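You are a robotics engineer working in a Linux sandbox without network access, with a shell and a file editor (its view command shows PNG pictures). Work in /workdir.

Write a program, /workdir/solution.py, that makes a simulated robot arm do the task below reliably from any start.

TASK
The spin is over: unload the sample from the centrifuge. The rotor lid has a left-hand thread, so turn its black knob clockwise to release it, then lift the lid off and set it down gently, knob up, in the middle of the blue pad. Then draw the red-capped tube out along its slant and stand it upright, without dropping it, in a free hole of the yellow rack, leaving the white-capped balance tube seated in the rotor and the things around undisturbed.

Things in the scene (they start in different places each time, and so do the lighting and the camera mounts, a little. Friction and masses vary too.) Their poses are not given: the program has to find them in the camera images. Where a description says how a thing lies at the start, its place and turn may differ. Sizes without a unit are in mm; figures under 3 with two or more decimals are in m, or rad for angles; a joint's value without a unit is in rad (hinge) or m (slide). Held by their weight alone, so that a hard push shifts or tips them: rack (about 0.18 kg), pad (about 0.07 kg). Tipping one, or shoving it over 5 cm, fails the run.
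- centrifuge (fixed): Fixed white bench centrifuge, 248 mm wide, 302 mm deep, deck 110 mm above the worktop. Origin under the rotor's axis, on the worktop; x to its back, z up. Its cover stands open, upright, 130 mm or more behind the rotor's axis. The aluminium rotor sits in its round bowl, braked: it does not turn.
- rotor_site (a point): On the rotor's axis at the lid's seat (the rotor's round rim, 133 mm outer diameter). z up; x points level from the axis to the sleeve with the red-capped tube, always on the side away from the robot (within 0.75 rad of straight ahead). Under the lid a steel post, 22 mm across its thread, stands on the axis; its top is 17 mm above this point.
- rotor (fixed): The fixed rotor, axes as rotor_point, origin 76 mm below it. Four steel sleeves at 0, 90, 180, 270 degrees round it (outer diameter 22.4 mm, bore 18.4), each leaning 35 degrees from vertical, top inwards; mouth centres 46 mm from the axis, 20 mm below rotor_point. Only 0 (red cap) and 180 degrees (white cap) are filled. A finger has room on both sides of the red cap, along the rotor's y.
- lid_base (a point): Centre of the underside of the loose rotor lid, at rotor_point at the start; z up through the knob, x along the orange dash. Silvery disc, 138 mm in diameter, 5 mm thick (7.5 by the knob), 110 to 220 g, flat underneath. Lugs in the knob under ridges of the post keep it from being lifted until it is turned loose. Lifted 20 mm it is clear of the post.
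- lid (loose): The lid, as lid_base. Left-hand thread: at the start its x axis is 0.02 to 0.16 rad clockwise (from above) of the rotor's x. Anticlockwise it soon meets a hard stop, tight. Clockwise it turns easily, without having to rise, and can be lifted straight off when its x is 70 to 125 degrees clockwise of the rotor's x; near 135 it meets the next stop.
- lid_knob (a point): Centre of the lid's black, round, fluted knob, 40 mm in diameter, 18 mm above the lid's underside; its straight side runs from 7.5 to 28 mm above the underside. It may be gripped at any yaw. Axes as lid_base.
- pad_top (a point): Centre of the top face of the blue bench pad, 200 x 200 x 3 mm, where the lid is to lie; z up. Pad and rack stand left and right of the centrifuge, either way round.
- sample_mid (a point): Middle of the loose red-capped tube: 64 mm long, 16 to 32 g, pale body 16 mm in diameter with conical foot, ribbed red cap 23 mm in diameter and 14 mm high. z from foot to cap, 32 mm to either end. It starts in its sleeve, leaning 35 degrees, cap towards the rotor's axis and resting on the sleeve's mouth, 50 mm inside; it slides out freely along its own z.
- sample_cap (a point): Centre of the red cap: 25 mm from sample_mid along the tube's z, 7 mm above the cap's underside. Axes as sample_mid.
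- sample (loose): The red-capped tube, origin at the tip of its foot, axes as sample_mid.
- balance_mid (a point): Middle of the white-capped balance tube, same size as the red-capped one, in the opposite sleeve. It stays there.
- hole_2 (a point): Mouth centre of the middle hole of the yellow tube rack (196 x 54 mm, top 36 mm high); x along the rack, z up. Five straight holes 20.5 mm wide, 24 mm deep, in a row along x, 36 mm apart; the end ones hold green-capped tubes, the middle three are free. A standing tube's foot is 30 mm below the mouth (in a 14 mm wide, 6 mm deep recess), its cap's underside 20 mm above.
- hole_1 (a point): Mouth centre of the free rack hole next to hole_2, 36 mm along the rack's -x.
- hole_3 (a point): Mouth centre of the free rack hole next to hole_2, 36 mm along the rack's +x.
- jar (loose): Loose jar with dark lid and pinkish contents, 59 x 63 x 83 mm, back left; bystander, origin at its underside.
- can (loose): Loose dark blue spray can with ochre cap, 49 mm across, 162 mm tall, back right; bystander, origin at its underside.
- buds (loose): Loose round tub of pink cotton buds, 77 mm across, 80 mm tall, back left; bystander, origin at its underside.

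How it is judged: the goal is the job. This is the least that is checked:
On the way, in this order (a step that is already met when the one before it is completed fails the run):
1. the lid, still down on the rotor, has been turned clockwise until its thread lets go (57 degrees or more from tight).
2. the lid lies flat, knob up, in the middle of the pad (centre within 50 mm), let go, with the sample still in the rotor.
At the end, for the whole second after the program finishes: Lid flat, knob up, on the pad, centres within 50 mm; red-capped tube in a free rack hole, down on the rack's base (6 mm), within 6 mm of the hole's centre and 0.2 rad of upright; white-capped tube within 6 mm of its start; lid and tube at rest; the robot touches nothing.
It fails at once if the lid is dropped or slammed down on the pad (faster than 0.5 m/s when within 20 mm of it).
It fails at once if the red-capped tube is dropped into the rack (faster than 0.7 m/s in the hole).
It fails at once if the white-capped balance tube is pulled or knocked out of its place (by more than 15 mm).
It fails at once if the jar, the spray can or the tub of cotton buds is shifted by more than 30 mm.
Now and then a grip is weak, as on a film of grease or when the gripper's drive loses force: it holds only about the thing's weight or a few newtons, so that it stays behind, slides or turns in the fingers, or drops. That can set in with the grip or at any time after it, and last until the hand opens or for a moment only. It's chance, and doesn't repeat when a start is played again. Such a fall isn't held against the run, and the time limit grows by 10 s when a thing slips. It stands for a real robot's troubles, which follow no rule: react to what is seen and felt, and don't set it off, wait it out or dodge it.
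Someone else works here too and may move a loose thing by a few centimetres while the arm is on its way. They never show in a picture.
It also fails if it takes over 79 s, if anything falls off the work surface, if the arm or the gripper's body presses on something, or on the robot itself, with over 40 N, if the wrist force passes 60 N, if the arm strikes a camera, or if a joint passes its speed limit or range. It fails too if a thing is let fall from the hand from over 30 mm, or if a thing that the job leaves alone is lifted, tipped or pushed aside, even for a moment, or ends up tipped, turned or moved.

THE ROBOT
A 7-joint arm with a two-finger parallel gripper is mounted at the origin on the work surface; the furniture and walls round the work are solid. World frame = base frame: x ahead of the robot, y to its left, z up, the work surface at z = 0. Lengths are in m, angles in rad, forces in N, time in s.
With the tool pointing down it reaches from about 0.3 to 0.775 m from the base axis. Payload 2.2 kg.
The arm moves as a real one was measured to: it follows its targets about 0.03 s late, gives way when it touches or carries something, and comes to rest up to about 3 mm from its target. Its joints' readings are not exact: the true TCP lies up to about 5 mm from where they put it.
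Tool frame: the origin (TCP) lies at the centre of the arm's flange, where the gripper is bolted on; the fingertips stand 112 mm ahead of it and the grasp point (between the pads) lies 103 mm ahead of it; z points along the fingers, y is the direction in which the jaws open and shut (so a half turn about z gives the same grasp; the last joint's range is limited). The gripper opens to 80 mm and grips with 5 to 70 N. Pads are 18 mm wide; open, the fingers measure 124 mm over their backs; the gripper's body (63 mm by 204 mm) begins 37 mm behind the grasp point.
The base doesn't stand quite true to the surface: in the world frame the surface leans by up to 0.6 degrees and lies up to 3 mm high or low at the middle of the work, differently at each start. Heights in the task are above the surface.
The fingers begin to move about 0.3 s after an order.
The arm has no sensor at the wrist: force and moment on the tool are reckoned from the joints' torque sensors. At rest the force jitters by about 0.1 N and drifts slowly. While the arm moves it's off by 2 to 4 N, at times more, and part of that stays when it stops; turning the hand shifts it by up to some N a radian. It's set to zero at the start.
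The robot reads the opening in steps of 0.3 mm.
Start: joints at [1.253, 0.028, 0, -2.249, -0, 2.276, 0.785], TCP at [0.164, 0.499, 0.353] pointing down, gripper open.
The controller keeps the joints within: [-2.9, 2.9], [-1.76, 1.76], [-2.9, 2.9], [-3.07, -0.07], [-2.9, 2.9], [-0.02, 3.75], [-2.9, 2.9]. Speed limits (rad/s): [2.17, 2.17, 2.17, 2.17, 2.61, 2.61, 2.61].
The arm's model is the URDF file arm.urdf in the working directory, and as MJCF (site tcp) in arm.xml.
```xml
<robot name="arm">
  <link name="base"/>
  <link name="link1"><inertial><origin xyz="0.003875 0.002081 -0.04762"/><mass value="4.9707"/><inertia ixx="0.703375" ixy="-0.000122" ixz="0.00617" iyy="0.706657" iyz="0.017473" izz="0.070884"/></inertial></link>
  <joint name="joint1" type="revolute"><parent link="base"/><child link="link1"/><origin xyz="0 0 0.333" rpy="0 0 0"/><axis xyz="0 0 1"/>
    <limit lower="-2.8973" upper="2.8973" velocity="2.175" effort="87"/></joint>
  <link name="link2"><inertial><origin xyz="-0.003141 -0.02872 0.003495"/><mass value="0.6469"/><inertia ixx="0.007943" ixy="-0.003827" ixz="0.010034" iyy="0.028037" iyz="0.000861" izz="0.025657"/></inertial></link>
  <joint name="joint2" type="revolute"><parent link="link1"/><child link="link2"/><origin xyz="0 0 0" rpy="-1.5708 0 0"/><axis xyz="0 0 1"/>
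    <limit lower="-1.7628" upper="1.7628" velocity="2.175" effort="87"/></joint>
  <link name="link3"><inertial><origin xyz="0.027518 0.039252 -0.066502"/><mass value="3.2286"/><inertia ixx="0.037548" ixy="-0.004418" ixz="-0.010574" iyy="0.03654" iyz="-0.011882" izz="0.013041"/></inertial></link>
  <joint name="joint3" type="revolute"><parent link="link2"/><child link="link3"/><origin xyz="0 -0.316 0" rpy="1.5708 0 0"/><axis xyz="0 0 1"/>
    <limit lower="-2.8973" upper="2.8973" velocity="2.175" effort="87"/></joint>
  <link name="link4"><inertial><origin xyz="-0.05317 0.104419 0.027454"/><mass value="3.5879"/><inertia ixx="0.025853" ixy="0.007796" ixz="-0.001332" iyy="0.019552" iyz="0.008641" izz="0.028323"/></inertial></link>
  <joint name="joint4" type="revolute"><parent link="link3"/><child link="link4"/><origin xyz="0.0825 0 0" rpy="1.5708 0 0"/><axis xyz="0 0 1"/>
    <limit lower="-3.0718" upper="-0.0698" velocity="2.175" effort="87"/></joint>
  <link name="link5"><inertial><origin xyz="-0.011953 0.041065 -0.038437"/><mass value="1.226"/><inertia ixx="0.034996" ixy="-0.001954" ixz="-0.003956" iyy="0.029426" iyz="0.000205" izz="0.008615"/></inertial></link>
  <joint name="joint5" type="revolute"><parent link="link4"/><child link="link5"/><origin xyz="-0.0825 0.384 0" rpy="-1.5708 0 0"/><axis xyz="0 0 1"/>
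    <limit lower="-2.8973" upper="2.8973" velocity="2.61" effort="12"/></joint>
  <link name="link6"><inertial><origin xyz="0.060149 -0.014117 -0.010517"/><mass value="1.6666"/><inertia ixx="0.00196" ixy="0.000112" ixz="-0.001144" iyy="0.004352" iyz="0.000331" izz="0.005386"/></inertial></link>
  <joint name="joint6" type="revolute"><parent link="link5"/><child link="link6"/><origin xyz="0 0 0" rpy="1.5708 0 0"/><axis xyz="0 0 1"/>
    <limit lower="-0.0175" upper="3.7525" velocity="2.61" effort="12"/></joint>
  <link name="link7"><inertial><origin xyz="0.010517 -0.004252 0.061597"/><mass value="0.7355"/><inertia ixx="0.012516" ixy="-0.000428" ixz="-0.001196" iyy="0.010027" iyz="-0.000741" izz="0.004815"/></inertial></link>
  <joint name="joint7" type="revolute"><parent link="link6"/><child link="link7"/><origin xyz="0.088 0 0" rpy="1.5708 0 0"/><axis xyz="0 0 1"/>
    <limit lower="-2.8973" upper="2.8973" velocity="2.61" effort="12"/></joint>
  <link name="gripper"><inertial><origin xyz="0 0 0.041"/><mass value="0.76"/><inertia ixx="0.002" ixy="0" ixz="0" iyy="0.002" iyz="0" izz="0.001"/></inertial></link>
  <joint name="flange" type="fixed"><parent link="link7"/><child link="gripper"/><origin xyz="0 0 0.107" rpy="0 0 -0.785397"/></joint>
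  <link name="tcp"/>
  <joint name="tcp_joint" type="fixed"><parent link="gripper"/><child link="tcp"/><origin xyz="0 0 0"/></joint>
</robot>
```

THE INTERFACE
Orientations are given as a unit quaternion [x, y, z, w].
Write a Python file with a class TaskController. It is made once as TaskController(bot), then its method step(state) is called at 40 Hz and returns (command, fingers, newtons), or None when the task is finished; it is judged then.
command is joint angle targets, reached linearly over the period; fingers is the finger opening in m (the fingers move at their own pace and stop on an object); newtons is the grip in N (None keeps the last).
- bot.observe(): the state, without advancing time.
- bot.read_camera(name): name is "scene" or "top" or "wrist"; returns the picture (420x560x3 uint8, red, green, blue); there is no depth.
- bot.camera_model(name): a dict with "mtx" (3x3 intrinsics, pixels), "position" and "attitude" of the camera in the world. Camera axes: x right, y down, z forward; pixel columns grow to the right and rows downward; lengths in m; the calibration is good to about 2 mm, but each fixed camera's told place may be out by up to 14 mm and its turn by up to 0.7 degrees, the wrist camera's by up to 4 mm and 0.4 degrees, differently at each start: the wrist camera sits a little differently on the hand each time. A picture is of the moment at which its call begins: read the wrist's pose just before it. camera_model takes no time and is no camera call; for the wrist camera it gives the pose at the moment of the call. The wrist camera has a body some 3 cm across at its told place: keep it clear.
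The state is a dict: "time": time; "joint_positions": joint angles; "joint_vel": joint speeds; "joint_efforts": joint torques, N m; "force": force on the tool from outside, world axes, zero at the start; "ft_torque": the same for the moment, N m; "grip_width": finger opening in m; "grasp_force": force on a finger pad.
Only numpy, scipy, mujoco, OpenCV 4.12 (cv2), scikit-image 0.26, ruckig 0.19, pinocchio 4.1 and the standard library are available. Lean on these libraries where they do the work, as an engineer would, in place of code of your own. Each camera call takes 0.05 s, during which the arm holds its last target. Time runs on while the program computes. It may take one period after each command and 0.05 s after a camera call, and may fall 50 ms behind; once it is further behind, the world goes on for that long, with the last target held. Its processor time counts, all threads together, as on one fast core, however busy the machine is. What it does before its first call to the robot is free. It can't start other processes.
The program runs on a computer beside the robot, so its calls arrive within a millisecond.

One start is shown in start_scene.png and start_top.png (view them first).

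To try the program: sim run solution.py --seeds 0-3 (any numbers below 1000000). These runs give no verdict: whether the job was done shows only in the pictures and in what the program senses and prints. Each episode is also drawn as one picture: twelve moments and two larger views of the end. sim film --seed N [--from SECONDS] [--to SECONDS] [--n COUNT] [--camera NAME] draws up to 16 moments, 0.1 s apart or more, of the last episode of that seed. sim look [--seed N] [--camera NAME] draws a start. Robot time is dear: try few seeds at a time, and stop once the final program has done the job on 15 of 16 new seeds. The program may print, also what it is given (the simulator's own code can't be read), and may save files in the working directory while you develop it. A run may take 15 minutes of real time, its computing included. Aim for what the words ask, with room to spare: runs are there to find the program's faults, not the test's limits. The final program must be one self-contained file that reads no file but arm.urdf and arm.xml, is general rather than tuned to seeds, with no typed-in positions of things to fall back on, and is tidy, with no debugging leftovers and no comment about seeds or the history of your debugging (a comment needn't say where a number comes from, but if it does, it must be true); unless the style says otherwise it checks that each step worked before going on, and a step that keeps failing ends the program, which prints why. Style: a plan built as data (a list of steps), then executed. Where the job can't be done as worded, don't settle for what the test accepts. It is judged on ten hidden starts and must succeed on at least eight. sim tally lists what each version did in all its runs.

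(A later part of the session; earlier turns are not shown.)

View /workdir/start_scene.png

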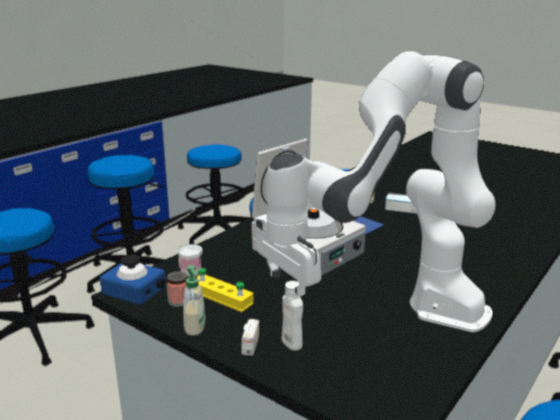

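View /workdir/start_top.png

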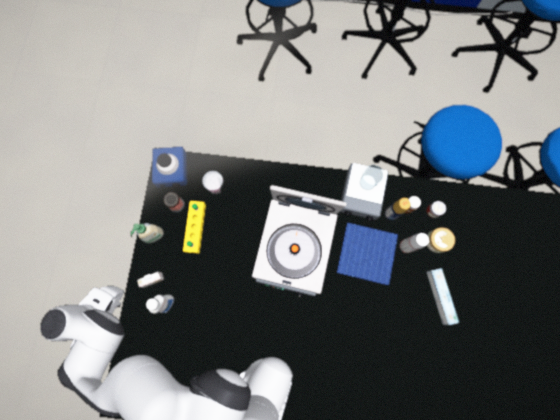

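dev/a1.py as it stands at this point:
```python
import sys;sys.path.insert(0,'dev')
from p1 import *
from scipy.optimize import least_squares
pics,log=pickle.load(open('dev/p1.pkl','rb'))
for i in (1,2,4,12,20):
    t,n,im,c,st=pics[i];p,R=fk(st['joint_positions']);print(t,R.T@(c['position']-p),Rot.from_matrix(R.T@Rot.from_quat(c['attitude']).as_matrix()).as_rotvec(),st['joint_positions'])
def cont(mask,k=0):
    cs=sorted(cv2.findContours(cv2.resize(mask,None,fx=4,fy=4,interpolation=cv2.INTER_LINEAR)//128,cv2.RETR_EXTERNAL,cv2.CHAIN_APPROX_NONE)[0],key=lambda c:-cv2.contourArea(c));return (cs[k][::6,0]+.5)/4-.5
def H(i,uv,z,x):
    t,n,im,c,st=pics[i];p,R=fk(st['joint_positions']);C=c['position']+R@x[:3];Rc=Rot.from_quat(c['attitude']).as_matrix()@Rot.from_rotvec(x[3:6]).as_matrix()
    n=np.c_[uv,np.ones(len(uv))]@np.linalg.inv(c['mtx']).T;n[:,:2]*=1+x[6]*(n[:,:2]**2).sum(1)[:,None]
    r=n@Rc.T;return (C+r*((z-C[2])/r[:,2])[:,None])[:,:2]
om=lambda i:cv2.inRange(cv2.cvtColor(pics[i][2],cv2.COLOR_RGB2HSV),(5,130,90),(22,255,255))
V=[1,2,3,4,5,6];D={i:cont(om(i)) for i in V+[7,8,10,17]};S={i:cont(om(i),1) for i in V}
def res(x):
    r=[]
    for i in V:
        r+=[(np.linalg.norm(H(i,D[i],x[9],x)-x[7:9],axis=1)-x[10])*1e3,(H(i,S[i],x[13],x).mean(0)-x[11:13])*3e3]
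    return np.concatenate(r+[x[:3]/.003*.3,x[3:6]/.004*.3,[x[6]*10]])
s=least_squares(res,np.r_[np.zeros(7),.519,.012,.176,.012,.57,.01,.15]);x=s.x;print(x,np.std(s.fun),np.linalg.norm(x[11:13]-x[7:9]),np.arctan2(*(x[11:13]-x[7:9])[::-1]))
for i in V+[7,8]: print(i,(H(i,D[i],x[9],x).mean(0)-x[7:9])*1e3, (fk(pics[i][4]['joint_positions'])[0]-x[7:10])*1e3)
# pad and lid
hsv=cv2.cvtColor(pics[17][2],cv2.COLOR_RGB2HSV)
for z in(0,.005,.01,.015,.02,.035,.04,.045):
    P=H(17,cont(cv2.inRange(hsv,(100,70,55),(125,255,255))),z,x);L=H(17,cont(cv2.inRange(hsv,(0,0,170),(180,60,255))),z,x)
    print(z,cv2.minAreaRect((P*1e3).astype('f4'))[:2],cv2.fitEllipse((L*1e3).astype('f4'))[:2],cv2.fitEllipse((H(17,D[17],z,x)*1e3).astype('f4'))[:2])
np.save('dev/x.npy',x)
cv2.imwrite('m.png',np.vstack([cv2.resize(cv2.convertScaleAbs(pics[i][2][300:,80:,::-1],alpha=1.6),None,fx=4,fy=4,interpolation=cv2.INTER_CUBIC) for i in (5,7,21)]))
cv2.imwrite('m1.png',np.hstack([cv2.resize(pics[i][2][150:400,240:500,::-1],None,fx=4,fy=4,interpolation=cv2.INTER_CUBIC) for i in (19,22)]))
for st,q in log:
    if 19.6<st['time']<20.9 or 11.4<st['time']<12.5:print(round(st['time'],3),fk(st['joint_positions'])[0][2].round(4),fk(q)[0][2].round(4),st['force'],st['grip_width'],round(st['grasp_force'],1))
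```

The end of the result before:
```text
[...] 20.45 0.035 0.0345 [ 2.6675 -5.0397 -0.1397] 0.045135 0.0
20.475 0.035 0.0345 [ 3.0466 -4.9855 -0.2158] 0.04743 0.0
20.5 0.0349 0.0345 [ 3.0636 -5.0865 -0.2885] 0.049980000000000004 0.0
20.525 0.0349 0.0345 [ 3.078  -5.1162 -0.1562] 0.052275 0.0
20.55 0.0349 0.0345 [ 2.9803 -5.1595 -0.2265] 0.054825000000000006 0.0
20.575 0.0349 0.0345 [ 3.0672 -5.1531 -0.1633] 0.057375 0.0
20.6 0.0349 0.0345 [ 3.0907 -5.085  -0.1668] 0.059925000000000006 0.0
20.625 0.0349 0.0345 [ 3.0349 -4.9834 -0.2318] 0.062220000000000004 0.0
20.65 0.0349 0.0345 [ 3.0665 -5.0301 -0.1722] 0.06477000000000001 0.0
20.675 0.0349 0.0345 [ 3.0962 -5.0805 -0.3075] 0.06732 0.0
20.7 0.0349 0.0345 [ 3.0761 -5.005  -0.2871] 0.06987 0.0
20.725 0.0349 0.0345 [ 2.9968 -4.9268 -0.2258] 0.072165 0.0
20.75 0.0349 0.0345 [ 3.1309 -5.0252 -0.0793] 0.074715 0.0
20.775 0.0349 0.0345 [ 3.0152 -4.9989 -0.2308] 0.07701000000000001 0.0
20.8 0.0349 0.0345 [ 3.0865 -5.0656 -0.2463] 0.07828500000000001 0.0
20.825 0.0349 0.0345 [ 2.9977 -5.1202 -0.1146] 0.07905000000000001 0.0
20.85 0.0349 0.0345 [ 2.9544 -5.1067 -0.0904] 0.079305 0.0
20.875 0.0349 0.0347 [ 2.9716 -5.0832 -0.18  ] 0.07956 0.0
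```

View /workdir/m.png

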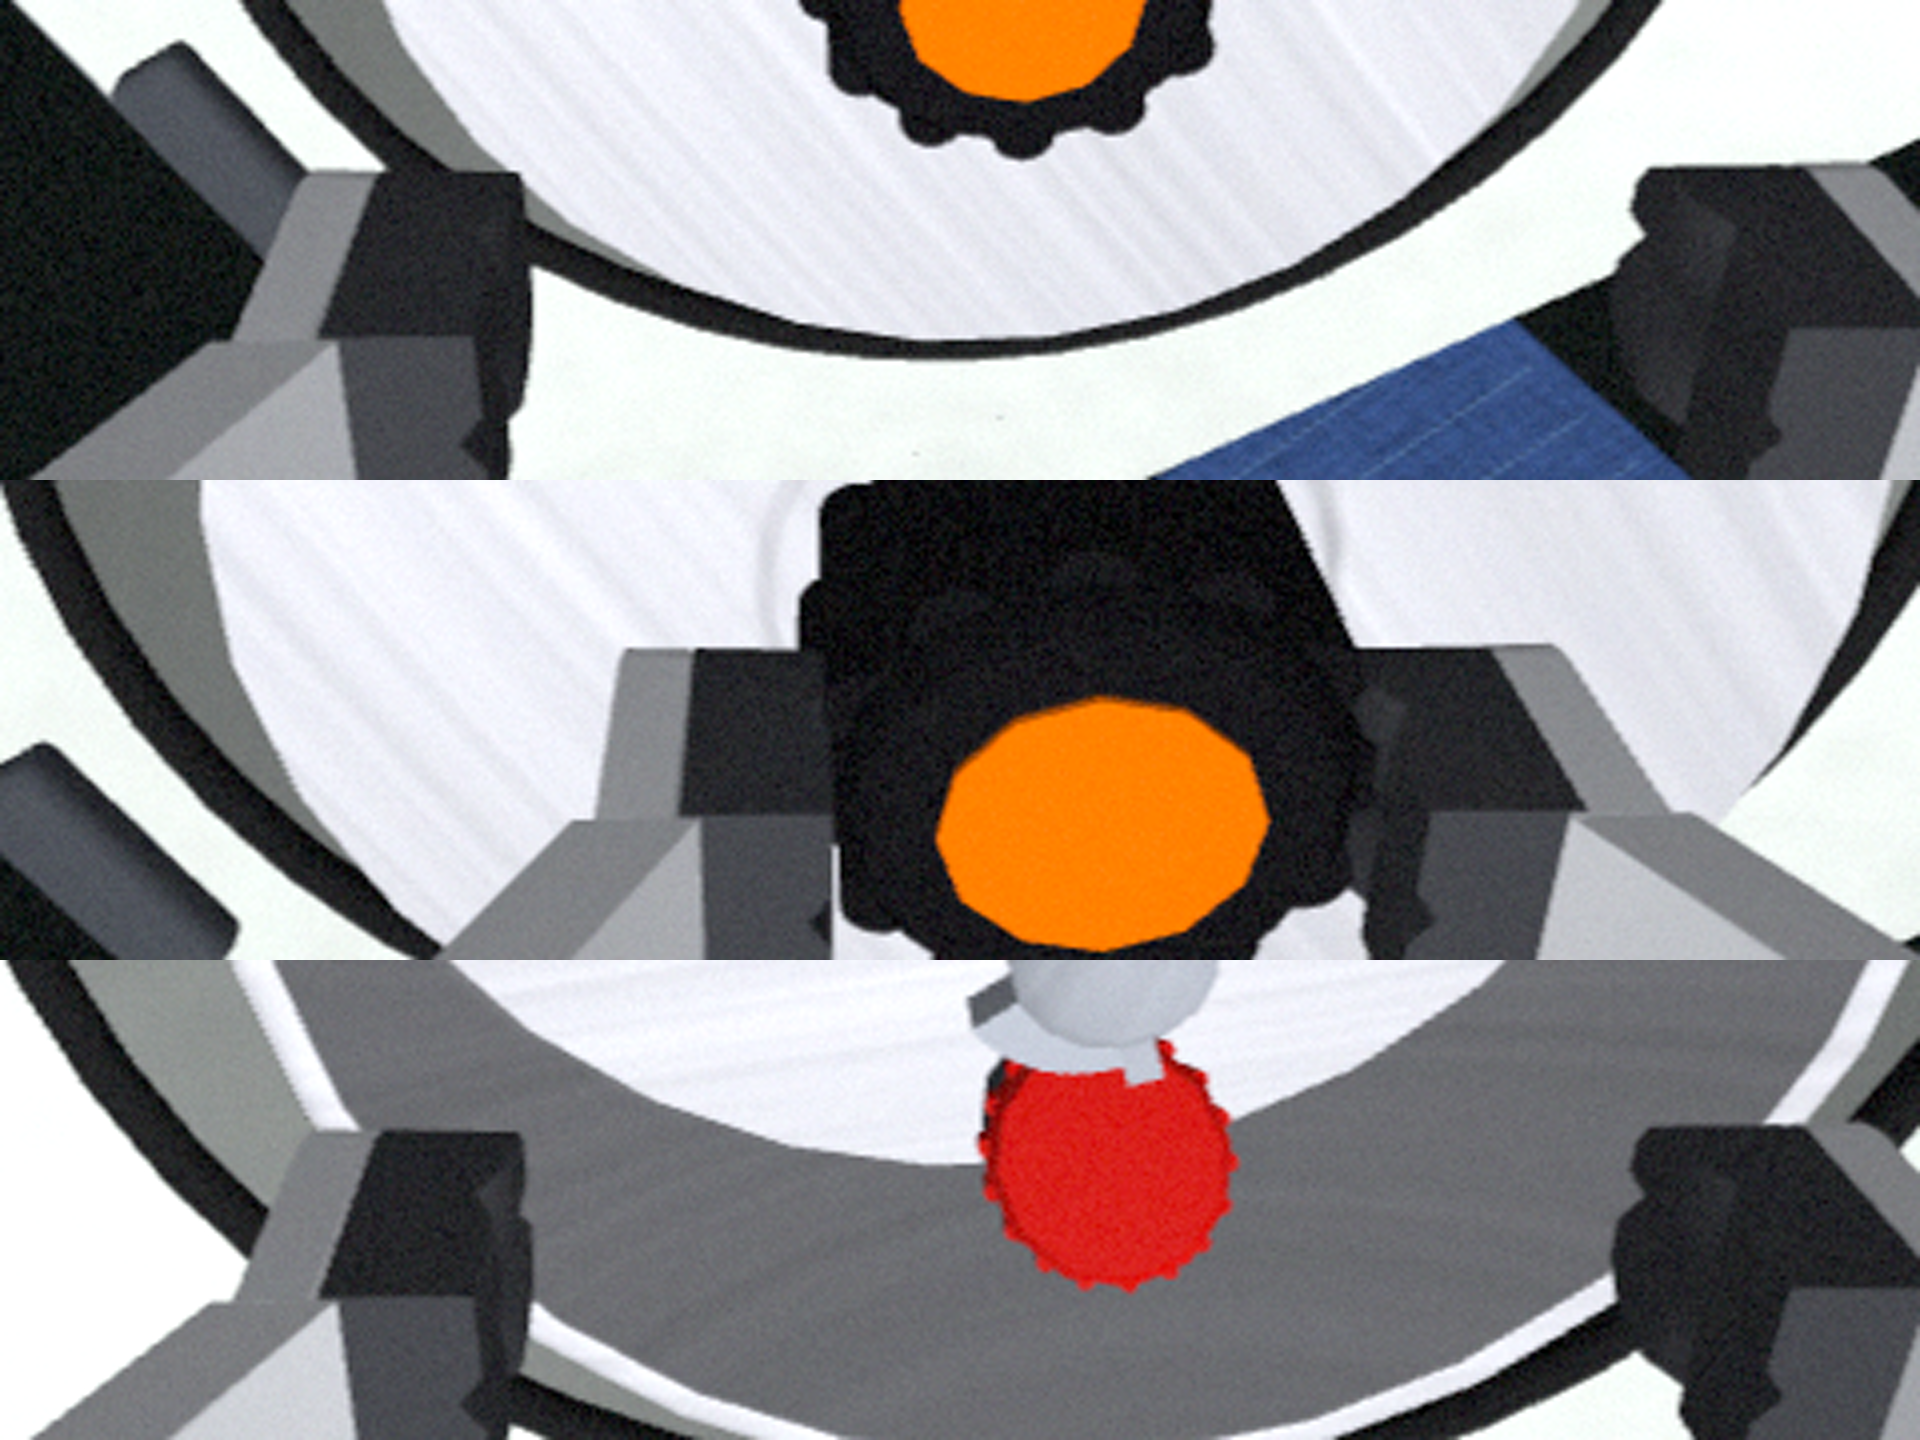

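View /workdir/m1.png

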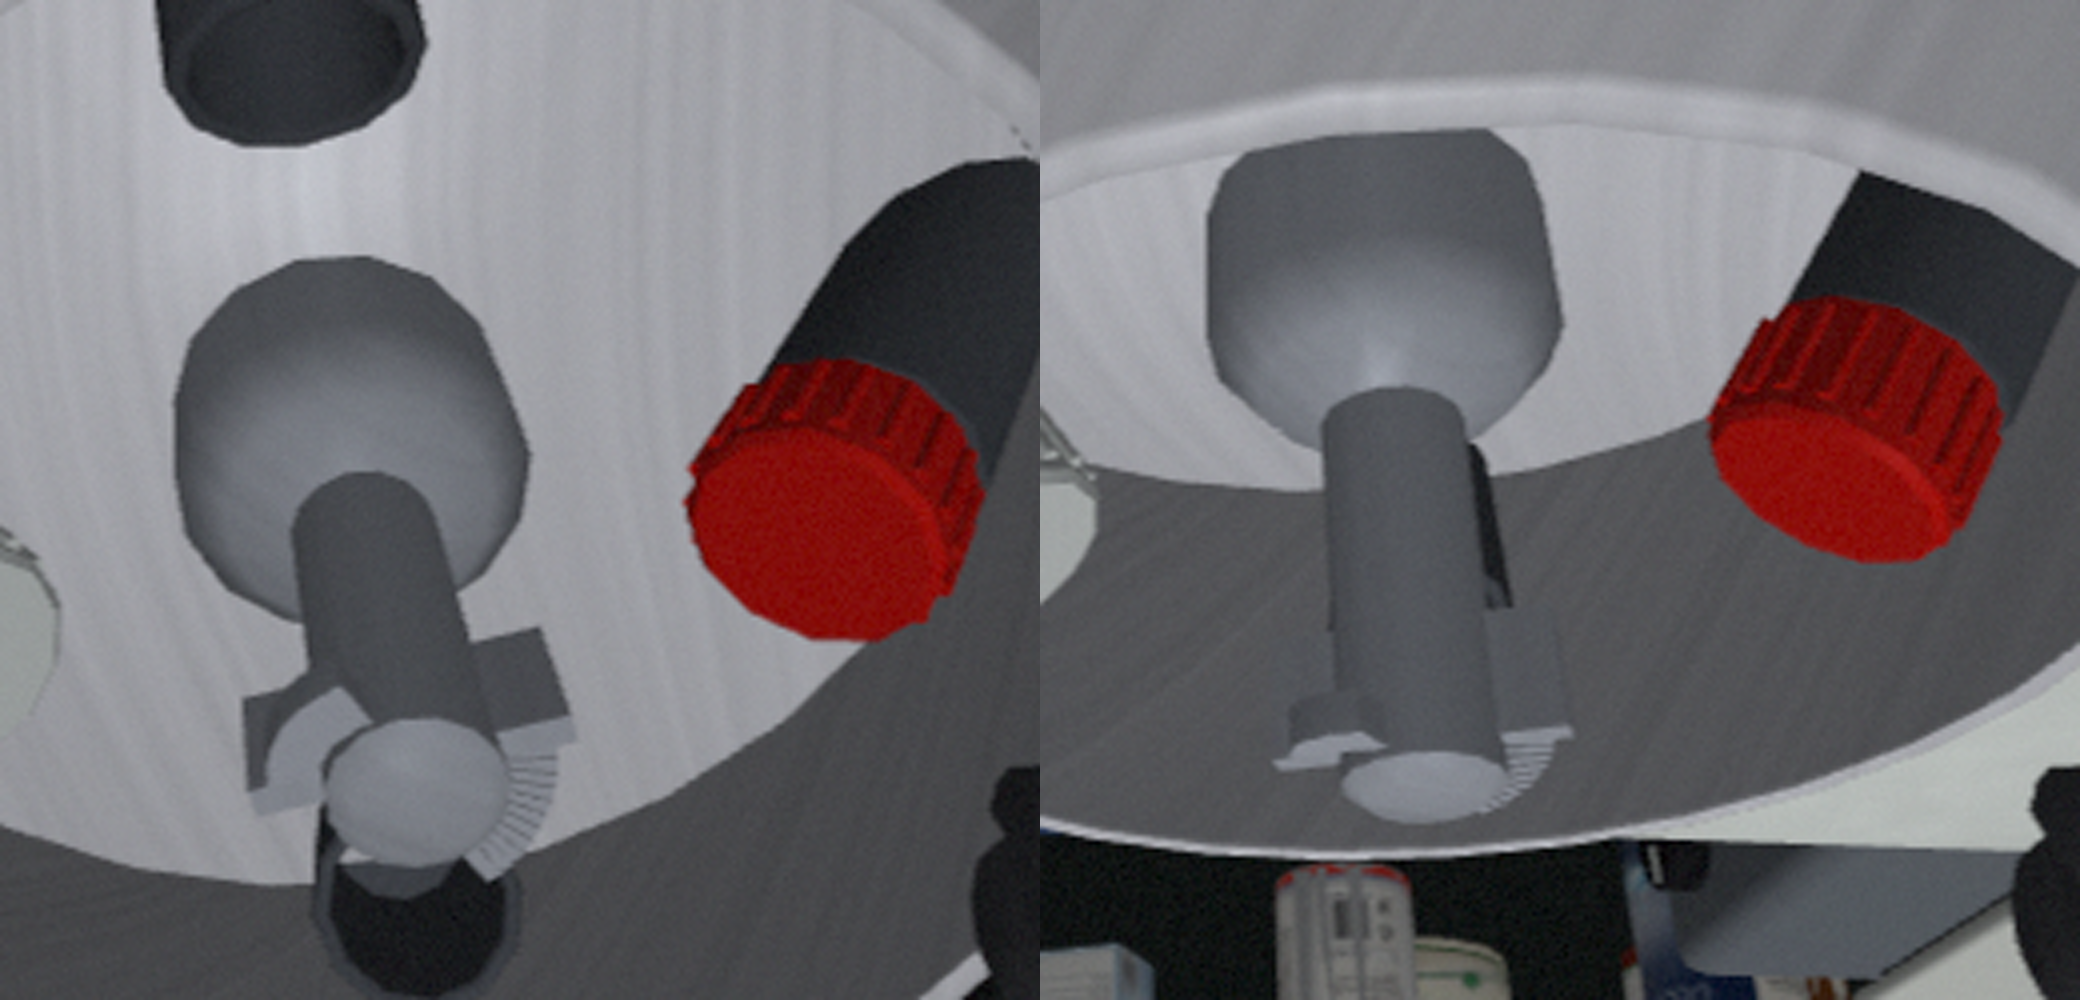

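```bash
cd /workdir; cat > dev/part1.py <<'E'
"""Unload a centrifuge: unscrew the rotor lid, lay it on the pad, stand the sample in the rack.

The job is the list PLAN at the end of this file. Each step is a generator that yields once per
control period and raises StepFailed when its check fails; the plan names the step to go back to.
Hand poses are 6-vectors: the grasp point, then yaw, pitch and roll (all zero: fingers down, wrist
camera on the side facing away from the robot; pitch raises the camera's side).
"""
from collections import Counter, namedtuple

import cv2
import mujoco
import numpy as np
import ruckig
from scipy.interpolate import CubicSpline
from scipy.ndimage import map_coordinates
from scipy.optimize import least_squares
from scipy.spatial.transform import Rotation

PERIOD = 0.025
UP = np.array([0.0, 0.0, 1.0])

# Robot. Points on the hand are in tool axes, from the grasp point.
GRASP_DEPTH = 0.103
JOINT_SPEED = 0.65 * np.array([2.17, 2.17, 2.17, 2.17, 2.61, 2.61, 2.61])
JOINT_ACCELERATION = 5.0
JOINT_MARGIN = 0.12
PAD_CORNER = np.array([0.0088, 0.0088, 0.0092])  # back corner of a pad's tip; y from the pad's face
HAND_SPHERES = np.array(  # x, y, z, radius: body, camera, wrist, fingers
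    [[0, y, -0.068, 0.035] for y in (-0.072, -0.036, 0, 0.036, 0.072)]
    + [[0.08, -0.016, -0.083, 0.027], [0.05, 0, -0.13, 0.04]]
    + [[0, 0, z, 0.055] for z in (-0.14, -0.19, -0.24)]
    + [[0, y, -0.02, 0.015] for y in (-0.035, 0.035)])

# Things.
DECK_HEIGHT, DECK_HALF_WIDTH, DECK_FRONT, DECK_BACK = 0.110, 0.124, -0.135, 0.170
COVER_FRONT, COVER_TOP = 0.130, 0.370
KNOB_VIEW_HEIGHT = 0.17  # plane in which the overhead picture of the knob is first read
CLUTTER_HEIGHT = 0.21
POST_TOP = 0.017
SPOT_HEIGHT, DASH_HEIGHT, DASH_RADIUS = 0.0315, 0.0056, 0.0563  # the lid's orange marks
KNOB_GRIP_HEIGHT = 0.020
RELEASE_TURN = np.radians(92)
SLANT = np.radians(35)
CAP_RADIUS_IN_ROTOR, CAP_HEIGHT_IN_ROTOR = 0.042, -0.0143
CAP_TO_FOOT, CAP_TO_MOUTH = 0.057, 0.007
CAP_GRIP_RISE = 0.004  # gripping this far up the cap keeps the pads off the sleeve
TUBE_GRIP_ANGLE = np.radians(30)  # between tube and fingers; keeps the hand's body off the post
PAD_SIZE = np.array([0.200, 0.200, 0.003])
RACK_SIZE = np.array([0.196, 0.054, 0.036])
HOLE_PITCH, HOLE_RADIUS, HOLE_DEPTH = 0.036, 0.01025, 0.030
LID_GRIP, TUBE_GRIP = 50.0, 40.0

Cylinder = namedtuple("Cylinder", "radius height")
SPOT = Cylinder(0.0107, 0.0006)
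CAP = Cylinder(0.0117, 0.0130)

# OpenCV HSV ranges.
ORANGE = [((7, 130, 80), (21, 255, 255))]
RED = [((0, 140, 45), (5, 255, 255)), ((172, 140, 45), (180, 255, 255))]
YELLOW = [((21, 120, 60), (36, 255, 255))]
BLUE = [((103, 80, 50), (124, 255, 255))]


class StepFailed(Exception):
    """A step did not do what it should; the message says why."""


def require(condition, reason):
    if not condition:
        raise StepFailed(reason)


# ---------------------------------------------------------------- geometry

def unit(vector):
    return vector / np.linalg.norm(vector)


def wrap(angle):
    return (angle + np.pi) % (2 * np.pi) - np.pi


def heading(vector):
    return np.arctan2(vector[1], vector[0])


def level(yaw):
    """The level unit vector with this heading."""
    return np.array([np.cos(yaw), np.sin(yaw), 0.0])


def yaw_axes(yaw):
    return np.column_stack([level(yaw), level(yaw + np.pi / 2), UP])


def axes_around(axis):
    """A rotation matrix whose z is the given axis."""
    x = unit(np.cross(np.eye(3)[np.argmin(abs(axis))], axis))
    return np.column_stack([x, np.cross(axis, x), axis])


def hand_pose(point, yaw, pitch=0.0, roll=0.0):
    return np.r_[point, yaw, pitch, roll]


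def hand_axes(pose):
    return Rotation.from_euler("ZYX", [pose[3], -pose[4], np.pi + pose[5]]).as_matrix()


def shifted(pose, offset):
    return pose + np.r_[offset, 0, 0, 0]


def at_height(pose, height):
    return np.r_[pose[:2], height, pose[3:]]


def box_corners(place, size):
    """Corners of a box; its place is the centre of its top face and its yaw."""
    local = np.array([[x, y, z] for z in (0, -1) for x in (-0.5, 0.5) for y in (-0.5, 0.5)])
    return place[:3] + (local * size) @ yaw_axes(place[3]).T


def box_distance(points, low, high):
    """Signed distance of points from an axis-aligned box."""
    excess = np.maximum(low - points, points - high)
    return np.linalg.norm(np.maximum(excess, 0), axis=1) + np.minimum(excess.max(axis=1), 0)


class Arm:
    """Kinematics of the grasp point, and timed joint paths through hand poses."""

    def __init__(self):
        self.model = mujoco.MjModel.from_xml_path("arm.xml")
        self.data = mujoco.MjData(self.model)
        self.low, self.high = self.model.jnt_range.T

    def forward(self, joints):
        self.data.qpos[:] = joints
        mujoco.mj_kinematics(self.model, self.data)
        axes = self.data.site_xmat[0].reshape(3, 3).copy()
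        return self.data.site_xpos[0] + GRASP_DEPTH * axes[:, 2], axes

    def linearise(self, joints, point, axes):
        """The error from a wanted pose, and its Jacobian."""
        here, turned = self.forward(joints)
        jacobian = np.zeros((6, 7))
        mujoco.mj_comPos(self.model, self.data)
        mujoco.mj_jac(self.model, self.data, jacobian[:3], jacobian[3:], here, self.model.nbody - 1)
        return np.r_[here - point, cv2.Rodrigues(turned @ axes.T)[0].ravel()], jacobian

    def nearest(self, pose, joints):
        """The joint angles for a pose that lie nearest to the given ones."""
        axes = hand_axes(pose)
        for _ in range(30):
            error, jacobian = self.linearise(joints, pose[:3], axes)
            if abs(error).max() < 3e-5:
                return joints
            damped = jacobian @ jacobian.T + 1e-5 * np.eye(6)
            joints = joints - jacobian.T @ np.linalg.solve(damped, error)
        raise StepFailed("a pose is out of reach")

    def posture(self, pose, joints):
        """Joint angles for a pose, with the elbow swung out only as far as the limits demand."""
        axes = hand_axes(pose)
        low, high = self.low + JOINT_MARGIN, self.high - JOINT_MARGIN
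        return least_squares(
            lambda q: np.r_[30 * self.linearise(q, pose[:3], axes)[0], 0.3 * q[2]],
            np.clip(joints, low + 1e-3, high - 1e-3),
            lambda q: np.vstack([30 * self.linearise(q, pose[:3], axes)[1], 0.3 * np.eye(7)[2]]),
            bounds=(low, high), xtol=1e-5, ftol=1e-6, max_nfev=150).x

    def trajectory(self, joints, poses, speed):
        """One (joint angles, pose) for each period along the evenly spaced poses."""
        knots = np.linspace(0, 1, len(poses))
        end = joints
        for pose in poses:
            end = self.nearest(pose, end)
        end = self.posture(poses[-1], end)
        path, bulge = [], 0.0
        for knot, pose in zip(knots, poses):
            straight = joints + knot * (end - joints)
            path.append(self.nearest(pose, straight + bulge))
            bulge = path[-1] - straight
        path = np.array(path)
        require(((path > self.low + 0.02) & (path < self.high - 0.02)).all(),
                "the move would pass a joint limit")

        joint_rate = abs(np.diff(path, axis=0)).max(axis=0) / knots[1] + 1e-3
        tool_rate = np.linalg.norm(np.diff(poses[:, :3], axis=0), axis=1).max() / knots[1] + 1e-4
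        acceleration = min(JOINT_ACCELERATION / joint_rate.max(), (0.25 + 2 * speed) / tool_rate)
        request, timing = ruckig.InputParameter(1), ruckig.Trajectory(1)
        request.current_position, request.target_position = [0.0], [1.0]
        request.max_velocity = [min((JOINT_SPEED / joint_rate).min(), speed / tool_rate)]
        request.max_acceleration, request.max_jerk = [acceleration], [8 * acceleration]
        ruckig.Ruckig(1).calculate(request, timing)
        times = np.linspace(0, timing.duration, int(timing.duration / PERIOD) + 2)[1:]
        progress = [timing.at_time(time)[0][0] for time in times]
        return zip(CubicSpline(knots, path)(progress), CubicSpline(knots, poses)(progress))


# ---------------------------------------------------------------- vision

class View(namedtuple("View", "image matrix origin axes hand_point hand_axes")):
    """A picture, with the poses of its camera and of the hand when it was taken."""

    def project(self, points):
        rays = (points - self.origin) @ self.axes @ self.matrix.T
        return rays[..., :2] / rays[..., 2:]

    def rays(self, pixels):
        return np.insert(pixels, 2, 1.0, axis=-1) @ (self.axes @ np.linalg.inv(self.matrix)).T

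    def on_plane(self, pixels, height):
        rays = self.rays(pixels)
        return self.origin + rays * (height - self.origin[2]) / rays[..., 2:]

    def by_size(self, outline, radius):
        """Rough centre of a round thing, from the size of its outline."""
        centre, pixel_radius = cv2.minEnclosingCircle(outline.astype(np.float32))
        return self.origin + self.rays(np.array(centre)) * self.matrix[0, 0] * radius / pixel_radius

    def remounted(self, mount):
        """The view with its camera shifted and turned on the hand."""
        return self._replace(origin=self.origin + self.hand_axes @ mount[:3],
                             axes=self.axes @ cv2.Rodrigues(mount[3:])[0])


def colour_mask(image, colour):
    hsv = cv2.cvtColor(cv2.GaussianBlur(image, (3, 3), 0.6), cv2.COLOR_RGB2HSV)
    return np.bitwise_or.reduce([cv2.inRange(hsv, low, high) for low, high in colour])


def outlines(view, colour, min_area):
    """Sub-pixel outlines of the patches of a colour, largest first."""
    count, labels, stats, _ = cv2.connectedComponentsWithStats(colour_mask(view.image, colour))
    found = []
    for label in sorted(range(1, count), key=lambda i: -stats[i, 4]):
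        x, y, width, height, area = stats[label]
        if area < min_area:
            break
        left, top = max(x - 3, 0), max(y - 3, 0)
        window = np.s_[top:y + height + 3, left:x + width + 3]
        patch = (labels[window] == label).astype(np.uint8)
        chroma = np.ptp(view.image[window], axis=2).astype(np.float32) * cv2.dilate(patch, None)
        edge_level = 0.5 * np.percentile(chroma[patch > 0], 25)
        fine = (cv2.resize(chroma, None, fx=3, fy=3) > edge_level).astype(np.uint8)
        contours = cv2.findContours(fine, cv2.RETR_EXTERNAL, cv2.CHAIN_APPROX_NONE)[0]
        found.append((max(contours, key=cv2.contourArea)[:, 0] + 0.5) / 3 - 0.5 + (left, top))
    return found


def centre_of(outline):
    return (outline.min(axis=0) + outline.max(axis=0)) / 2


def whole(view, outline):
    """Whether an outline stays off the picture's border."""
    return outline.min() > 1 and (outline.max(axis=0) < np.array(view.image.shape[1::-1]) - 2).all()


def round_outlines(view, colour):
    """Outlines of the compact patches of a colour that lie wholly in a wrist picture."""
    found = []
    for outline in outlines(view, colour, 150):
        points = outline.astype(np.float32)
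        disc = np.pi * cv2.minEnclosingCircle(points)[1] ** 2
        if whole(view, outline) and cv2.contourArea(points) > 0.38 * disc:
            found.append(outline)
    return found


def outline_near(view, colour, shape, point, reach):
    """The outline whose place and size best suit a thing expected near a point, or None."""
    def miss(outline):
        return np.linalg.norm(view.by_size(outline, np.hypot(shape.radius, shape.height / 3)) - point)

    return min((o for o in round_outlines(view, colour) if miss(o) < reach), key=miss, default=None)


RING = np.array([level(angle) for angle in np.linspace(0, 2 * np.pi, 48, endpoint=False)])


def silhouette_error(view, outline, shape, centre, axis):
    """How far a cylinder's picture reaches beyond an outline, in pixels, in many directions."""
    ring = centre + shape.radius * RING @ axes_around(axis).T
    model = view.project(np.vstack([ring + axis * shape.height / 2, ring - axis * shape.height / 2]))
    directions = RING[::2, :2].T
    return (model @ directions).max(axis=0) - (outline @ directions).max(axis=0)


def fit_cylinder(sightings, shape, centre, axis, centre_spread, axis_spread):
    """Centre, axis and pixel misfit of a cylinder from (view, outline) pairs and a first guess."""
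    across = axes_around(axis)[:, :2]

    def unpack(x):
        return centre + x[:3] * centre_spread, unit(axis + across @ x[3:] * axis_spread)

    def residuals(x):
        return np.concatenate([silhouette_error(*seen, shape, *unpack(x)) for seen in sightings] + [x])

    fit = least_squares(residuals, np.zeros(5), loss="soft_l1", max_nfev=30, ftol=1e-4)
    return *unpack(fit.x), np.sqrt(np.mean(fit.fun[:-5] ** 2))


def pad_corners(view, opening):
    """Where the outer corners of the two dark finger pads are in the world."""
    corner = PAD_CORNER + [0, opening / 2, 0]
    return view.hand_point + np.array([corner * [1, -1, 1], corner]) @ view.hand_axes.T


def find_pad_corners(view, opening):
    """Pixels of those corners in a wrist picture that has the bright lid behind the fingers."""
    grey = cv2.cvtColor(view.image, cv2.COLOR_RGB2GRAY)
    corners = []
    for side, expected in zip((-1, 1), view.project(pad_corners(view, opening))):
        window = cv2.getRectSubPix(grey, (81, 81), tuple(expected))[:, ::-side]
        window = cv2.resize(cv2.GaussianBlur(window, (3, 3), 0.7), None, fx=3, fy=3)
        rough = rough_corner(window, side * pad_edge_slope(view, opening, side))
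        pad_level = np.median(window[rough[1] + 9:rough[1] + 36, rough[0] + 9:rough[0] + 36])
        dark = window < 1.9 * pad_level + 3
        top = rough[1] - 15 + np.median(
            dark[rough[1] - 15:, rough[0] + 12:rough[0] + 40].argmax(axis=0)) - 0.5
        rows = np.arange(rough[1] + 9, rough[1] + 40)
        edge = rough[0] + 15.5 - dark[rows, rough[0] + 15::-1].argmin(axis=1)
        column = np.polyval(np.polyfit(rows, edge, 1), top)
        corners.append(expected + (np.array([column, top]) - 121) / 3 * (-side, 1))
    return np.array(corners)


def pad_edge_slope(view, opening, side):
    """Columns per row of a pad's back edge in the picture."""
    tip = pad_corners(view, opening)[int(side > 0)]
    run = view.project(tip - 0.01 * view.hand_axes[:, 2]) - view.project(tip)
    return run[0] / run[1]


def rough_corner(window, slope):
    """Best match of a dark wedge whose top is level and whose left edge runs out at a slope."""
    rows, columns = np.mgrid[-39:40, -39:40]
    wedge = np.where((rows > 0) & (columns > -slope * rows), 0, 1).astype(np.float32)
    score = cv2.matchTemplate(np.log(window.astype(np.float32) + 10), wedge, cv2.TM_CCOEFF_NORMED)
    _, best, _, place = cv2.minMaxLoc(score)
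    require(best > 0.7, "a fingertip does not show against the lid")
    return np.add(place, 39)


def fit_mount(sightings, spot, opening):
    """Error of the wrist camera's told mount, from the knob's spot and from the fingertips."""
    close_view = sightings[-1][0]
    corners = find_pad_corners(close_view, opening)
    spread = np.repeat([0.004, 0.005, 0.02], 3)

    def residuals(x):
        mount, shift = np.split(x * spread, [6])
        fingers = close_view.remounted(mount).project(pad_corners(close_view, opening)) - corners
        knob = [0.5 * silhouette_error(view.remounted(mount), outline, SPOT, spot + shift, UP)
                for view, outline in sightings]
        return np.concatenate(knob + [2 * fingers.ravel(), x])

    fit = least_squares(residuals, np.zeros(9), max_nfev=20, ftol=1e-4)
    require(abs(fit.fun).max() < 3, "the wrist pictures do not agree with each other")
    return (fit.x * spread)[:6]


def dash_heading(view, spot):
    """Heading of the orange dash on a level lid whose spot is known, or None if it is not seen."""
    for outline in outlines(view, ORANGE, 25):
        offset = view.on_plane(centre_of(outline), spot[2] - SPOT_HEIGHT + DASH_HEIGHT) - spot
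        if abs(np.hypot(*offset[:2]) - DASH_RADIUS) < 0.010:
            return heading(offset)
    return None


def find_box(view, colour, size):
    """Rough place of the patch of a colour that is most like the top of this box, or None."""
    best, least = None, 0.05
    for outline in outlines(view, colour, 200):
        flat = view.on_plane(outline, size[2])[:, :2].astype(np.float32)
        centre, sides, degrees = cv2.minAreaRect(flat)
        misfit = np.linalg.norm(sorted(sides, reverse=True) - size[:2])
        if misfit < least and np.hypot(*centre) < 0.85:
            yaw = np.radians(degrees + (90 if sides[0] < sides[1] else 0))
            best, least = np.r_[centre, size[2], wrap(2 * yaw) / 2], misfit
    return best


def free_edge(view, colour):
    """Outline points of the largest patch of a colour where it borders on the black worktop."""
    found = outlines(view, colour, 1500)
    if not found:
        return np.zeros((0, 2))
    points = found[0][::12]
    dark = (cv2.blur(view.image, (3, 3)).max(axis=2) < 55).astype(np.uint8)
    columns, rows = np.round(points).astype(int).T
    by_worktop = cv2.dilate(dark, np.ones((7, 7), np.uint8))[rows, columns] > 0
    finger_row = view.project(pad_corners(view, 0))[:, 1].min() - 5
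    inside = (rows > 2) & (rows < finger_row) & (columns > 2) & (columns < dark.shape[1] - 3)
    return points[by_worktop & inside]


def fit_box(view, colour, size, place, height_spread):
    """A box's place refined on its outline in a wrist picture, or None if it does not fit."""
    points = free_edge(view, colour)
    if len(points) < 25:
        return None
    spread = np.array([0.03, 0.03, height_spread, 0.3])

    def residuals(x):
        pixels = view.project(box_corners(place + x * spread, size))
        hull = pixels[cv2.convexHull(pixels.astype(np.float32), returnPoints=False)[:, 0]]
        normals = (np.roll(hull, -1, axis=0) - hull) @ [[0, -1], [1, 0]]
        normals /= np.linalg.norm(normals, axis=1, keepdims=True)
        return np.r_[0.5 * (points @ normals.T - (hull * normals).sum(axis=1)).max(axis=1), x]

    rough = least_squares(residuals, np.zeros(4), max_nfev=25, ftol=1e-3,
                          bounds=([-4, -4, -0.01, -3], [4, 4, 0.01, 3]), loss="soft_l1")
    fit = least_squares(residuals, rough.x, max_nfev=25, ftol=1e-4, loss="cauchy")
    return place + fit.x * spread if np.mean(abs(fit.fun[:-4]) < 1.2) > 0.7 else None


class Surroundings:
    """What the hand must keep clear of: the centrifuge, and all else in the overhead picture."""

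    def __init__(self, view, rotor, flat_things):
        self.view, self.origin = view, rotor * [1, 1, 0]
        self.axes = yaw_axes(max(np.arange(-0.6, 0.6, 0.01), key=self.deck_contrast))
        self.boxes = [((DECK_FRONT, -DECK_HALF_WIDTH, 0), (DECK_BACK, DECK_HALF_WIDTH, DECK_HEIGHT)),
                      ((COVER_FRONT, -DECK_HALF_WIDTH, 0), (DECK_BACK, DECK_HALF_WIDTH, COVER_TOP))]
        value = cv2.blur(view.image, (3, 3)).max(axis=2)
        free = (value < np.median(value[value < 70]) + 22).astype(np.uint8)
        known = [box_corners(place, size) for place, size in flat_things]
        for low, high in self.boxes:
            corners = np.array(np.meshgrid(*zip(low, high))).reshape(3, -1).T
            known.append(self.origin + corners @ self.axes.T)
        for corners in known:
            hull = cv2.convexHull(np.round(view.project(corners)).astype(np.int32))
            cv2.fillConvexPoly(free, hull, 1)
            cv2.polylines(free, [hull], True, 1, 7)
        free = cv2.morphologyEx(free, cv2.MORPH_CLOSE, np.ones((3, 3), np.uint8))
        self.free_pixels = (cv2.distanceTransform(free, cv2.DIST_L2, 5)
                            - cv2.distanceTransform(1 - free, cv2.DIST_L2, 5))

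    def deck_contrast(self, yaw):
        """How much brighter it is just inside the deck's sides than just outside, at this yaw."""
        def brightness(half_width):
            edge = [[x, y, DECK_HEIGHT] for x in np.linspace(-0.11, 0.1, 15) for y in (-half_width, half_width)]
            pixels = self.view.project(self.origin + edge @ yaw_axes(yaw).T)
            return map_coordinates(self.view.image[..., 0], pixels.T[::-1], float, order=1).sum()

        return brightness(DECK_HALF_WIDTH - 0.005) - brightness(DECK_HALF_WIDTH + 0.005)

    def clearance(self, pose):
        """Least room round the hand. Clutter is taken to fill all the space it hides from above."""
        centres = pose[:3] + HAND_SPHERES[:, :3] @ hand_axes(pose).T
        local = (centres - self.origin) @ self.axes
        pixel_size = (centres - self.view.origin) @ self.view.axes[:, 2] / self.view.matrix[0, 0]
        beside = pixel_size * map_coordinates(self.free_pixels, self.view.project(centres).T[::-1], order=1)
        distances = [box_distance(local, *box) for box in self.boxes]
        distances.append(np.maximum(beside, centres[:, 2] - CLUTTER_HEIGHT))
        return (np.min(distances, axis=0) - HAND_SPHERES[:, 3]).min()

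    def before_cover(self, pose):
        """The pose drawn back until the hand can turn and move sideways in front of the cover."""
        depth = (pose[:3] - self.origin) @ self.axes[:, 0]
        return shifted(pose, -max(depth + 0.01, 0) * self.axes[:, 0])


E
cat > dev/a2.py <<'E'
import sys,pickle,time;sys.path.insert(0,'dev')
from part1 import *
import part1
np.set_printoptions(precision=4,suppress=True,linewidth=150)
pics,log=pickle.load(open('dev/p1.pkl','rb'));arm=Arm()
V=[View(im,c['mtx'],c['position'],Rotation.from_quat(c['attitude']).as_matrix(),*arm.forward(st['joint_positions'])) for t,n,im,c,st in pics]
for i in (3,5,6,7,8,10,12,15):
    w=pics[i][4]['grip_width']
    try: c=find_pad_corners(V[i].remounted(np.r_[.003,-.003,.003,0,0,0]),w);print(i,w,c.ravel(),c[1,0]-c[0,0])
    except StepFailed as e:print(i,e)
spot=np.array([.518,.013,.168])
S=[(V[i],outline_near(V[i],ORANGE,SPOT,spot,.05)) for i in(2,4,5,6)]
t=time.time();m=fit_mount(S,spot,.08007);print(m,time.time()-t)
W=[v.remounted(m) for v in V]
for r in (.0104,.0106,.0107,.0108,.011):print(r,fit_cylinder([(W[i],outline_near(W[i],ORANGE,SPOT,spot,.05)) for i in(1,2,3,4,5,6)],Cylinder(r,.0006),spot,UP,.02,.5))
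for i in(1,3,4,6,8):print(dash_heading(W[i],spot))
cap=spot+[.042,0,-.046];ax=np.array([-.574,0,.819])
for r in (.0114,.0117,.012):
  for h in(.012,.013,.014):
    t=time.time();print(r,h,fit_cylinder([(W[i],outline_near(W[i],RED,CAP,cap,.05)) for i in(18,19,20,22)],Cylinder(r,h),cap,ax,.02,.5),time.time()-t)
pad=find_box(V[0],BLUE,PAD_SIZE);rack=find_box(V[0],YELLOW,RACK_SIZE);print(pad,rack)
for i in(12,15,17):t=time.time();print(fit_box(W[i],BLUE,PAD_SIZE,pad+[.03,-.03,0,.1],.003),time.time()-t)
t=time.time();s=Surroundings(V[0],np.array([.524,.0104,0]),[(pad,PAD_SIZE),(rack,RACK_SIZE)]);print(heading(s.axes[:,0]),time.time()-t)
out=[]
for v in V[0],V[14]:
    im=cv2.resize(v.image[...,::-1],None,fx=2,fy=2)
    if v is V[0]: im[cv2.resize(s.free_pixels,None,fx=2,fy=2)<0,2]=255
    for lo,hi in s.boxes:
        for p in v.project(s.origin+np.array(np.meshgrid(*zip(lo,hi))).reshape(3,-1).T@s.axes.T):cv2.circle(im,tuple((p*2).astype(int)),3,(0,255,0),-1)
    out.append(im[200:750,150:950])
cv2.imwrite('m.png',np.hstack(out))
q0=np.array([1.253, 0.028, 0, -2.249, -0, 2.276, 0.785]);p0=hand_pose(arm.forward(q0)[0],1.253)
for x,y,a in[(.5,0,0),(.5,-.08,.75),(.45,-.06,.75),(.68,-.08,.75),(.5,.08,-.75)]:
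    q,p=q0,p0
    for g in(hand_pose([x,y,.2],1.57+a),hand_pose([x,y,.18],3.14+a,-.09),hand_pose([x,y,.125],3.14+a,-.09),hand_pose([x-.02,y,.23],3.14+a,.06),hand_pose([.45,-.35,.23],0,.52)):
        t=time.time();T=list(arm.trajectory(q,np.linspace(p,g,17),.4));q,p=T[-1];print(x,a,q,len(T)/40,round(time.time()-t,3))
E
python3 dev/a2.py
```

View /workdir/m.png

```text
3 0.08007 [161.007  336.5549 530.6713 341.7805] 369.66434163947844
5 a fingertip does not show against the lid
6 0.08007 [160.9883 336.8883 530.6732 341.7798] 369.6848932913094
7 0.03672 [239.8488 336.5002 451.9523 341.7766] 212.10350189757858
8 0.03672 [233.141  337.6818 465.1352 335.4652] 231.99421117507177
10 0.03672 [235.4213 337.3619 465.1067 335.4731] 229.68538642309784
12 0.03672 [244.9403 336.5325 465.0997 335.4729] 220.159482240639
15 0.03672 [234.5101 337.0297 465.0891 335.4734] 230.57893274583068
Traceback (most recent call last):
  File "/workdir/dev/a2.py", line 13, in <module>
    t=time.time();m=fit_mount(S,spot,.08007);print(m,time.time()-t)
                    ~~~~~~~~~^^^^^^^^^^^^^^^
  File "/workdir/dev/part1.py", line 362, in fit_mount
    require(abs(fit.fun).max() < 3, "the wrist pictures do not agree with each other")
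    ~~~~~~~^^^^^^^^^^^^^^^^^^^^^^^^^^^^^^^^^^^^^^^^^^^^^^^^^^^^^^^^^^^^^^^^^^^^^^^^^^^
  File "/workdir/dev/part1.py", line 70, in require
    raise StepFailed(reason)
part1.StepFailed: the wrist pictures do not agree with each other
```

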